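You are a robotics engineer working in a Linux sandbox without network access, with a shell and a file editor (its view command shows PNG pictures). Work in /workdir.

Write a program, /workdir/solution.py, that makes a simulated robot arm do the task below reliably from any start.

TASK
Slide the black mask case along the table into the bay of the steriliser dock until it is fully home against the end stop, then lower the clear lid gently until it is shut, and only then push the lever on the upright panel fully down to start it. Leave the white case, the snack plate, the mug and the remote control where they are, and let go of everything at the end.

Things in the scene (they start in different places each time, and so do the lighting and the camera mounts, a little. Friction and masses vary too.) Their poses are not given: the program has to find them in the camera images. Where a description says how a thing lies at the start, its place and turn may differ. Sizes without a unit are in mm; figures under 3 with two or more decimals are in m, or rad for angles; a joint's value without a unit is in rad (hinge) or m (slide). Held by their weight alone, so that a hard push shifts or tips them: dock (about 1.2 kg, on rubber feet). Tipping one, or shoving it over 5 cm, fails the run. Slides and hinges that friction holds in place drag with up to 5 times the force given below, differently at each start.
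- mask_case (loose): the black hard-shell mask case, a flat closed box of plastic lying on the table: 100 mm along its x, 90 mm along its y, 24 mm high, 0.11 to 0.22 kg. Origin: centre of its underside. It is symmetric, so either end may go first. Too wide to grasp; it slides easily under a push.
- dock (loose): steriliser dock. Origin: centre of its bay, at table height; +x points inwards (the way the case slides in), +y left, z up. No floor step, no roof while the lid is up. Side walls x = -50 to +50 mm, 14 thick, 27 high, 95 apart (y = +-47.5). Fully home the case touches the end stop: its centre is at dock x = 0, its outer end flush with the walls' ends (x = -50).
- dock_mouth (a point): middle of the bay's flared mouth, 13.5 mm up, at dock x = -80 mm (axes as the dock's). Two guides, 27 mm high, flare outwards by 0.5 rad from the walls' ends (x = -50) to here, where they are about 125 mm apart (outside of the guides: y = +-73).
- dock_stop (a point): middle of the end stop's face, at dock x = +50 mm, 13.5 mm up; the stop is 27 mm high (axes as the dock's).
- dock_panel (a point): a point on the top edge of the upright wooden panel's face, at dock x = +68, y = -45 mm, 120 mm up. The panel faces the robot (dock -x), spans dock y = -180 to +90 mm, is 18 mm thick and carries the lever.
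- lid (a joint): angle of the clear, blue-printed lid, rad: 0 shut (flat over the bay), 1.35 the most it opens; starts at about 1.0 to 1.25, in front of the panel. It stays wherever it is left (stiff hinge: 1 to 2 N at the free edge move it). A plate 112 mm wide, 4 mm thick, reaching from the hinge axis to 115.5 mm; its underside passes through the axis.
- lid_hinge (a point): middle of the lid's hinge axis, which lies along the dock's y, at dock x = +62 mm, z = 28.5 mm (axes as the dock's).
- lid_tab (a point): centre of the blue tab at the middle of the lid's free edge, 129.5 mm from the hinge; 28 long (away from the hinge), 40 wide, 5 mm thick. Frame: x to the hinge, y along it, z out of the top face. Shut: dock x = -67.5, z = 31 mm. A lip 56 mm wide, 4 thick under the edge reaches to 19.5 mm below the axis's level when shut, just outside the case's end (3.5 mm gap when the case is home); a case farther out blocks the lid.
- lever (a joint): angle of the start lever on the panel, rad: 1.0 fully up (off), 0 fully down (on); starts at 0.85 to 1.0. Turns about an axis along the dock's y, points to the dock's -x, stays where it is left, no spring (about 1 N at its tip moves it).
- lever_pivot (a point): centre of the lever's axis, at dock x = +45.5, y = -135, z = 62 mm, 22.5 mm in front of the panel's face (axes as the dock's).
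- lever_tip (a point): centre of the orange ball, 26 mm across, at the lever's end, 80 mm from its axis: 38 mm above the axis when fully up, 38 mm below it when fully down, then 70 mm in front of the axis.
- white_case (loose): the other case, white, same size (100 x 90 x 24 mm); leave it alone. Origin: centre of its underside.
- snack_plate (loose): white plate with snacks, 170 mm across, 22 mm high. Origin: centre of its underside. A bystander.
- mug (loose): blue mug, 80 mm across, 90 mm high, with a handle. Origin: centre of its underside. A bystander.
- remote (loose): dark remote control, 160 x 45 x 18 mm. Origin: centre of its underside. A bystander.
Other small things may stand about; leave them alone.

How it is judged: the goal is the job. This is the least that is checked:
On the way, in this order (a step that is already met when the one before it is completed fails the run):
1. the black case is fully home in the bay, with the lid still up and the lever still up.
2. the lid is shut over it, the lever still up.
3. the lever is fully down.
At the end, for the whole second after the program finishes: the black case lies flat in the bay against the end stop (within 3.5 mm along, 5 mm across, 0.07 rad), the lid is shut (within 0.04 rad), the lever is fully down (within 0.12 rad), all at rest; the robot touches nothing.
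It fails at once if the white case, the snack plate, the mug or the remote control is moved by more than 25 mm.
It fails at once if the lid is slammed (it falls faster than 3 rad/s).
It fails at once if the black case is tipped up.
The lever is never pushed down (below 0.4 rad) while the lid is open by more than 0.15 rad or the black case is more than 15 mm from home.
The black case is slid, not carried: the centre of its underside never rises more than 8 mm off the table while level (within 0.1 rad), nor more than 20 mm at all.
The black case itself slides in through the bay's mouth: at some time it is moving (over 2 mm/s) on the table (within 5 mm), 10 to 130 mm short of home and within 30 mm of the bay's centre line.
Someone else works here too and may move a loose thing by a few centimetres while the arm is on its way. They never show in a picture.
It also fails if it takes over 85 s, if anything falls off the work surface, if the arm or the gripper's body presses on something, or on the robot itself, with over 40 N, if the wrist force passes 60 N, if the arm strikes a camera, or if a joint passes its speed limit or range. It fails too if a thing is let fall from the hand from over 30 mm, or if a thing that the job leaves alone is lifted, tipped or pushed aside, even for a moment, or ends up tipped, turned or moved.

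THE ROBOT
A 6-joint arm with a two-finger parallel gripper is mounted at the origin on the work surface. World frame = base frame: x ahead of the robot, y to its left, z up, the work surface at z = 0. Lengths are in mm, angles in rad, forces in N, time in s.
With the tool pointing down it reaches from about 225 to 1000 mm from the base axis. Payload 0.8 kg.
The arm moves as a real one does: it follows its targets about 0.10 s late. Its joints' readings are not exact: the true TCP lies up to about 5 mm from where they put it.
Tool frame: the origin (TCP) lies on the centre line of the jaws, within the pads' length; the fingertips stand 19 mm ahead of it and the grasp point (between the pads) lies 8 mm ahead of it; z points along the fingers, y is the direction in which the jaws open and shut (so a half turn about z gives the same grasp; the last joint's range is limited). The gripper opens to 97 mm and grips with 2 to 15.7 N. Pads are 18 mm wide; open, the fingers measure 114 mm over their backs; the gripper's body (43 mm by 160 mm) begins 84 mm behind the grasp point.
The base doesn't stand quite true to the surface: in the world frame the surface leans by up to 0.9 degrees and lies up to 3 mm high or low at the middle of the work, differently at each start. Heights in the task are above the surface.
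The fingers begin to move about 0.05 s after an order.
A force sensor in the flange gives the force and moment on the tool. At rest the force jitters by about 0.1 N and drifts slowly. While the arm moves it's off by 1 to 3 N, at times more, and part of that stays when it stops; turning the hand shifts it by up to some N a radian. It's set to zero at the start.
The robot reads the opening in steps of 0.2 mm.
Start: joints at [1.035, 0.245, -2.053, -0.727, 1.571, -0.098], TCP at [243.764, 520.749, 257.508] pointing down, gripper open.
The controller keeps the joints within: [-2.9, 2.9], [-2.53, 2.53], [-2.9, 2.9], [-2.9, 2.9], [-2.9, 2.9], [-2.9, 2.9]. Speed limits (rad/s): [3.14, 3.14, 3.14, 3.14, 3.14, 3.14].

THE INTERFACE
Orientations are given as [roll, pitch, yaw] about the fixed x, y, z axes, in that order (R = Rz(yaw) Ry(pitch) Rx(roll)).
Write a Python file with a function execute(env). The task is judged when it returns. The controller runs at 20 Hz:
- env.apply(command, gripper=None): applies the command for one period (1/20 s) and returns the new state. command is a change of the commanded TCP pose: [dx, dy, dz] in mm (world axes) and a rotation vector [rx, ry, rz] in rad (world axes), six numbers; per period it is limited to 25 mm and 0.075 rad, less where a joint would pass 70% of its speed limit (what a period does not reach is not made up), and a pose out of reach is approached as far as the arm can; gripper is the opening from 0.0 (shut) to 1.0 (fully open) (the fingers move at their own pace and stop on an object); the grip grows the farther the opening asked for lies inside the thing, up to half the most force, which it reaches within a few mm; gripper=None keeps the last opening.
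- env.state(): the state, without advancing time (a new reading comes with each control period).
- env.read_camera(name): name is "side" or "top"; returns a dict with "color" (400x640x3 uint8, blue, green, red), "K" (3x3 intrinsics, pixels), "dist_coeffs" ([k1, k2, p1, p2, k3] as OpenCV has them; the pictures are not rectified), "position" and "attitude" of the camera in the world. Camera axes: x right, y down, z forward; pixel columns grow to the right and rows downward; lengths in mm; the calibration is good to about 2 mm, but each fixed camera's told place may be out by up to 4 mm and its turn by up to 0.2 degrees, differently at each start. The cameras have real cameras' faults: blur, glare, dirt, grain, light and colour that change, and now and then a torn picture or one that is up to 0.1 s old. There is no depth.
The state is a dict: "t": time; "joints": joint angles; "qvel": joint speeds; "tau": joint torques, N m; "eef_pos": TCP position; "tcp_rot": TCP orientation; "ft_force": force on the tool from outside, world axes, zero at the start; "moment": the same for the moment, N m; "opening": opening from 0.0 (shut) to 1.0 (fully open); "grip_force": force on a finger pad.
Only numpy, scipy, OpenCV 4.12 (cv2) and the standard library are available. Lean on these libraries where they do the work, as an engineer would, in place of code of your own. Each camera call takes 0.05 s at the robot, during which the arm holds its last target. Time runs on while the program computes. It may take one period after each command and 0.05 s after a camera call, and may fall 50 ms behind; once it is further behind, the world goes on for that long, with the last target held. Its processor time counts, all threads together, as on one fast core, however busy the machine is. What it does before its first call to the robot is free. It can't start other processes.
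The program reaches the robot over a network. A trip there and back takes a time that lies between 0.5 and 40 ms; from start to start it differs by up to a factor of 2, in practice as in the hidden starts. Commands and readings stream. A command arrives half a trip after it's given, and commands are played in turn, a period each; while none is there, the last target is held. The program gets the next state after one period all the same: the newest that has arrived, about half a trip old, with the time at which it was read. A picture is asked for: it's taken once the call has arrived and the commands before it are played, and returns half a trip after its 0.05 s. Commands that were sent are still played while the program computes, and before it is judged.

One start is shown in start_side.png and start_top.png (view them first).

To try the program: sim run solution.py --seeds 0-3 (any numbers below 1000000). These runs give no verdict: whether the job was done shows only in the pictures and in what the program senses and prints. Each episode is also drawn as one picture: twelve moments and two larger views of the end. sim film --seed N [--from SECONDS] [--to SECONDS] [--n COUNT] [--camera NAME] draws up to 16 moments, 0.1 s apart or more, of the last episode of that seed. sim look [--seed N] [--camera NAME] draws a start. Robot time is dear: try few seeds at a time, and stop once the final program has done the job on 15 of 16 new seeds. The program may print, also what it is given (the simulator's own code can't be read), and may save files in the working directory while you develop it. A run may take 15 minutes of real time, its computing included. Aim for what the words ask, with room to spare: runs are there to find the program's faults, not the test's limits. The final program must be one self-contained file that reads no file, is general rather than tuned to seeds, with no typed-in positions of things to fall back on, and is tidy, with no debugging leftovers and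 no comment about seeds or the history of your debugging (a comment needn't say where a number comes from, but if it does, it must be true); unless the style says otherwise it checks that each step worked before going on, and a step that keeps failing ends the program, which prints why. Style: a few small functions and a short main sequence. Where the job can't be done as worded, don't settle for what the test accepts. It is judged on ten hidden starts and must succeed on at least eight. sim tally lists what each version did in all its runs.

View /workdir/start_side.png

View /workdir/start_top.png

```bash
cd /workdir; ls -la; sim --help; sim run --help; sim look --help; sim film --help; nproc; python3 -c "import cv2,scipy,numpy;print(cv2.__version__,scipy.__version__,numpy.__version__)"
```

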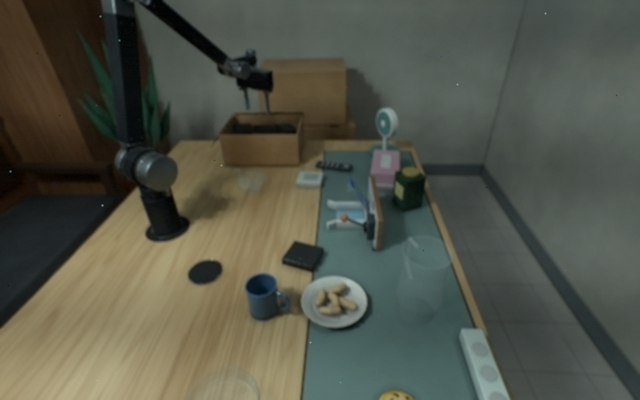

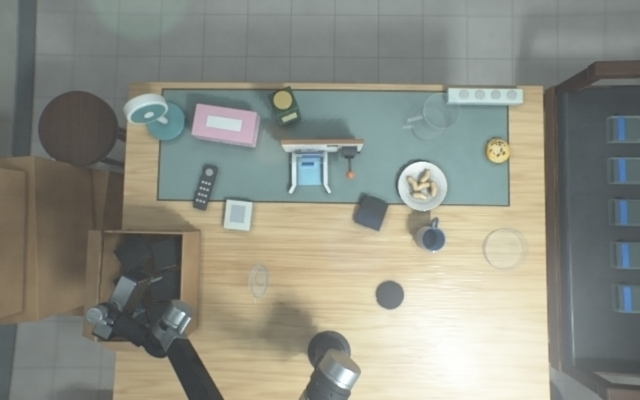

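```text
total 516
drwxr-xr-x  3 agent agent   4096 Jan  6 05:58 .
drwxr-xr-x 23 root  root    4096 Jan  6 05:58 ..
drwxr-xr-x  2 agent agent   4096 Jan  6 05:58 pics
-rw-r--r--  1 agent agent 263893 Jan  1  1970 start_side.png
-rw-r--r--  1 agent agent 248205 Jan  1  1970 start_top.png
usage: sim [-h] {run,look,film,tally} ...

positional arguments:
  {run,look,film,tally}

options:
  -h, --help            show this help message and exit
usage: sim run [-h] [--seeds SEEDS] [--film] program

positional arguments:
  program

options:
  -h, --help     show this help message and exit
  --seeds SEEDS
  --film
usage: sim look [-h] [--seed SEED] [--camera CAMERA]

options:
  -h, --help       show this help message and exit
  --seed SEED
  --camera CAMERA
usage: sim film [-h] [--seed SEED] [--from START] [--to STOP] [--n N]
                [--camera CAMERA]

options:
  -h, --help       show this help message and exit
  --seed SEED
  --from START
  --to STOP
  --n N
  --camera CAMERA
4
4.12.0 1.16.1 2.3.5
```

```bash
cd /workdir; mkdir -p data; cat > probe.py <<'E'
import numpy as np, pickle, time, os
def execute(env):
    s=env.state(); print(s)
    out={'top':[], 'side':[]}
    for i in range(6):
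        for n in out: out[n].append(env.read_camera(n))
    for n in out: print({k:v for k,v in out[n][0].items() if k!='color'})
    print(env.state()['t'])
    pickle.dump(out,open('data/p_%d.pkl'%len(os.listdir('data')),'wb'))
E
time sim run probe.py --seeds 0-1; for s in 2 3 4 5 6 7; do sim look --seed $s --camera top; done; ls pics data
```

```text
seed 0: ran (2.1 s)
  peaks (forces smoothed over 0.04 s; joint_speed as a share of its limit): {'wrist_N': 0.02, 'joint_speed': 0.0}
  printed:
    {'t': 0.0, 'joints': array([ 1.03459832,  0.24580041, -2.0532091 , -0.72615825,  1.57080398,
           -0.09841181]), 'qvel': array([ 5.25613688e-04, -5.07357063e-04, -1.61168498e-03, -1.98856253e-03,
           -1.08059094e-03, -3.36644612e-05]), 'tau': array([-2.59079678e-02, -1.86473920e+01,  7.90882871e+00, -1.50274414e+00,
           -6.69400183e-03,  8.07768883e-03]), 'eef_pos': array([243.52713476, 520.34894665, 256.73459473]), 'tcp_rot': array([-3.14138313e+00,  2.04424508e-03,  1.13301034e+00]), 'ft_force': array([0., 0., 0.]), 'moment': array([-2.80681087e-05, -3.94927256e-04,  2.38895604e-04]), 'grip_force': 0.0, 'opening': 1.000890637945319}
    {'K': array([[355.13333333,   0.        , 319.5       ],
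           [  0.        , 355.13333333, 199.5       ],
           [  0.        ,   0.        ,   1.        ]]), 'dist_coeffs': array([-0.05,  0.06,  0.  ,  0.  ,  0.  ]), 'position': array([ 437.28380809,   11.6981847 , 1249.84771818]), 'attitude': array([-3.04983526,  0.00609518, -1.5767231 ])}
    {'K': array([[354.9,   0. , 319.5],
           [  0. , 354.9, 199.5],
           [  0. ,   0. ,   1. ]]), 'dist_coeffs': array([-0.05,  0.06,  0.  ,  0.  ,  0.  ]), 'position': array([ 602.60985743, -943.94293264,  718.15125273]), 'attitude': array([-2.12913075, -0.00950285,  0.06563427])}
    0.7917
seed 1: ran (2.22 s)
  peaks (forces smoothed over 0.04 s; joint_speed as a share of its limit): {'wrist_N': 0.01, 'joint_speed': 0.0}
  printed:
    {'t': 0.0, 'joints': array([ 1.03461193,  0.24579672, -2.05323983, -0.72616434,  1.57081083,
           -0.09839763]), 'qvel': array([-0.00025847,  0.00028089, -0.00048281, -0.00087446,  0.00153991,
            0.00128397]), 'tau': array([-1.50533108e-01, -1.83794632e+01,  8.02004671e+00, -1.50624881e+00,
            1.18355109e-02,  1.87474858e-02]), 'eef_pos': array([243.51220971, 520.3416316 , 256.72369782]), 'tcp_rot': array([-3.14137429e+00,  2.06442662e-03,  1.13300977e+00]), 'ft_force': array([0., 0., 0.]), 'moment': array([0.00457743, 0.00305144, 0.00172483]), 'grip_force': 0.0, 'opening': 1.000890637945319}
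    {'K': array([[355.13333333,   0.        , 319.5       ],
           [  0.        , 355.13333333, 199.5       ],
           [  0.        ,   0.        ,   1.        ]]), 'dist_coeffs': array([-0.05,  0.06,  0.  ,  0.  ,  0.  ]), 'position': array([ 437.71472955,   32.9960035 , 1271.0833327 ]), 'attitude': array([-3.05251897e+00,  3.46382592e-04, -1.59097936e+00])}
    {'K': array([[354.9,   0. , 319.5],
           [  0. , 354.9, 199.5],
           [  0. ,   0. ,   1. ]]), 'dist_coeffs': array([-0.05,  0.06,  0.  ,  0.  ,  0.  ]), 'position': array([ 611.10054752, -922.76957733,  737.54308219]), 'attitude': array([-2.15051263,  0.03563795,  0.04728208])}
    0.9083
2 run
picture: /workdir/pics/look_1.png
picture: /workdir/pics/look_2.png
picture: /workdir/pics/look_3.png
picture: /workdir/pics/look_4.png
picture: /workdir/pics/look_5.png
picture: /workdir/pics/look_6.png
data:
p_0.pkl
p_1.pkl

pics:
look_1.png
look_2.png
look_3.png
look_4.png
look_5.png
look_6.png

real	0m10.874s
user	0m0.034s
sys	0m0.008s
```

```bash
cd /workdir; python3 -c "
import cv2,numpy as np
im=[cv2.imread('pics/look_%d.png'%i) for i in range(1,7)]
print(im[0].shape)
cv2.imwrite('m.png',np.vstack([np.hstack(im[i:i+2]) for i in (0,2,4)]))
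import pickle
rows=[]
for k in (0,1):
  d=pickle.load(open('data/p_%d.pkl'%k,'rb'))
  t=np.median([x['color'] for x in d['top']],0).astype('u1')[110:260,220:440]
  s=np.median([x['color'] for x in d['side']],0).astype('u1')[140:290,240:460]
  rows.append(cv2.resize(np.hstack([t,s]),None,fx=4,fy=4,interpolation=cv2.INTER_CUBIC))
cv2.imwrite('m2.png',np.vstack(rows))
"
```

View /workdir/m.png

View /workdir/m2.png

```text
(400, 640, 3)
```

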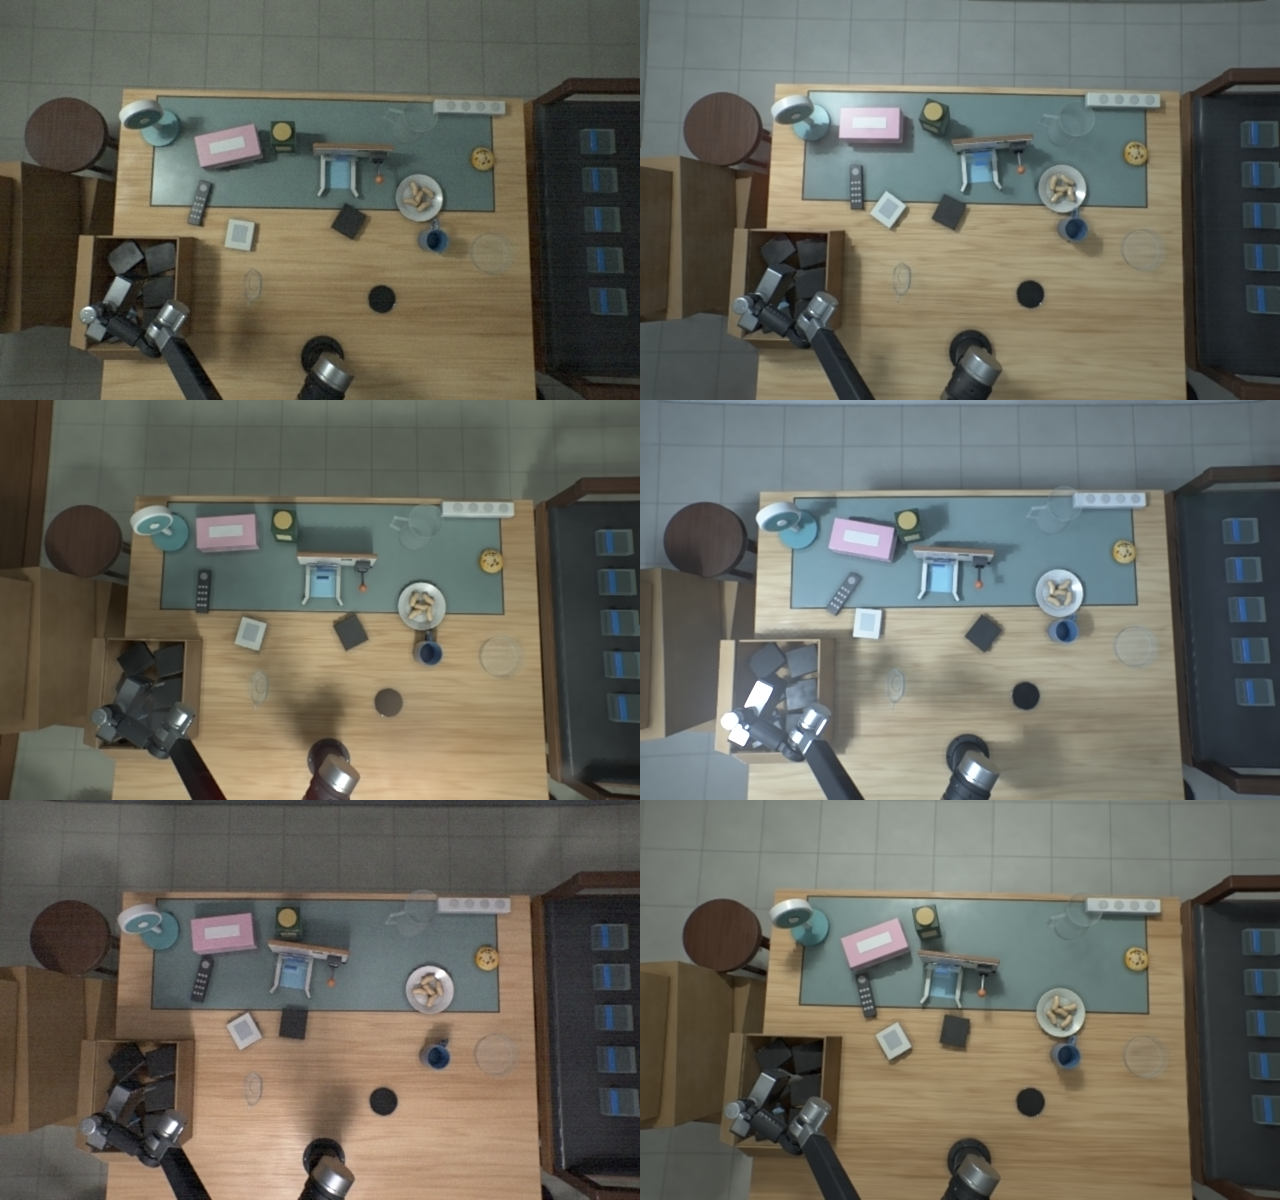

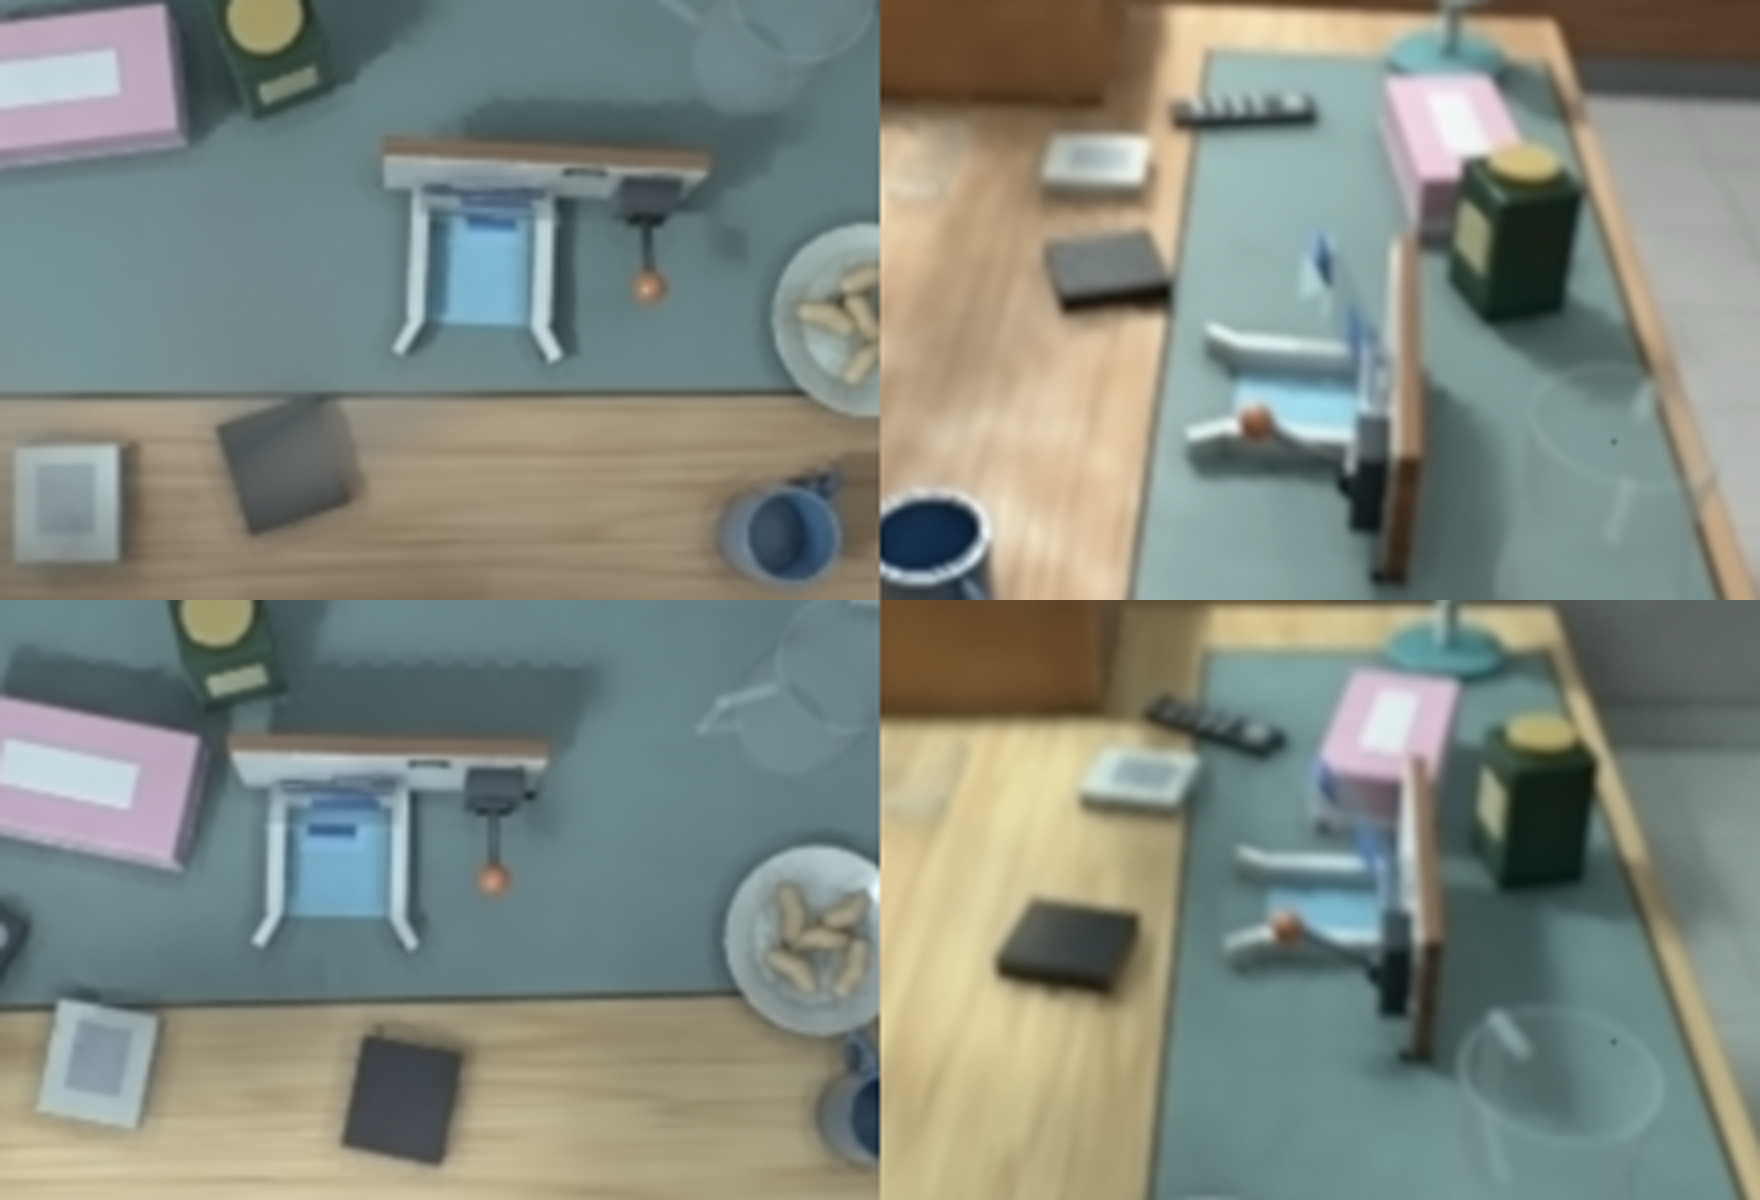

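```bash
cd /workdir; cat > probe.py <<'E'
import numpy as np, pickle, time, os
def execute(env):
    out={'top':[], 'side':[]}
    for i in range(3):
        for n in out: out[n].append(env.read_camera(n))
    pickle.dump(out,open('data/p_%d.pkl'%len(os.listdir('data')),'wb'))
E
for s in $(seq 2 23); do sim run probe.py --seeds $s >/dev/null; done; ls data
cat > geo.py <<'E'
import numpy as np, cv2, pickle
from scipy.spatial.transform import Rotation as Ro
def proj(c,P):
    R=Ro.from_euler('xyz',c['attitude']).as_matrix()
    q=(np.asarray(P,float).reshape(-1,3)-c['position'])@R
    x=q[:,:2]/q[:,2:]; r2=(x**2).sum(1,keepdims=True); k=c['dist_coeffs']
    x=x*(1+k[0]*r2+k[1]*r2**2)
    return x*c['K'][0,0]+c['K'][:2,2]
def ortho(c,img,z,x0=250,x1=850,y0=-450,y1=450,s=2):
    X,Y=np.meshgrid(np.arange(x1,x0,-s),np.arange(y1,y0,-s),indexing='ij')
    uv=proj(c,np.stack([X,Y,X*0+z],-1)).reshape(*X.shape,2).astype('f4')
    return cv2.remap(img,uv[...,0],uv[...,1],cv2.INTER_CUBIC)
def load(k): return pickle.load(open('data/p_%d.pkl'%k,'rb'))
E
python3 -c "
from geo import *
im=[]
for k in range(24):
  d=load(k); o=ortho(d['top'][0],np.median([x['color'] for x in d['top'][:3]],0).astype('u1'),20)
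  cv2.putText(o,str(k),(5,20),0,.7,(0,0,255),2); im.append(o)
cv2.imwrite('m.png',np.vstack([np.hstack(im[i:i+4]) for i in range(0,24,4)]))
"
```

View /workdir/m.png

```text
p_0.pkl
p_1.pkl
p_10.pkl
p_11.pkl
p_12.pkl
p_13.pkl
p_14.pkl
p_15.pkl
p_16.pkl
p_17.pkl
p_18.pkl
p_19.pkl
p_2.pkl
p_20.pkl
p_21.pkl
p_22.pkl
p_23.pkl
p_3.pkl
p_4.pkl
p_5.pkl
p_6.pkl
p_7.pkl
p_8.pkl
p_9.pkl
```

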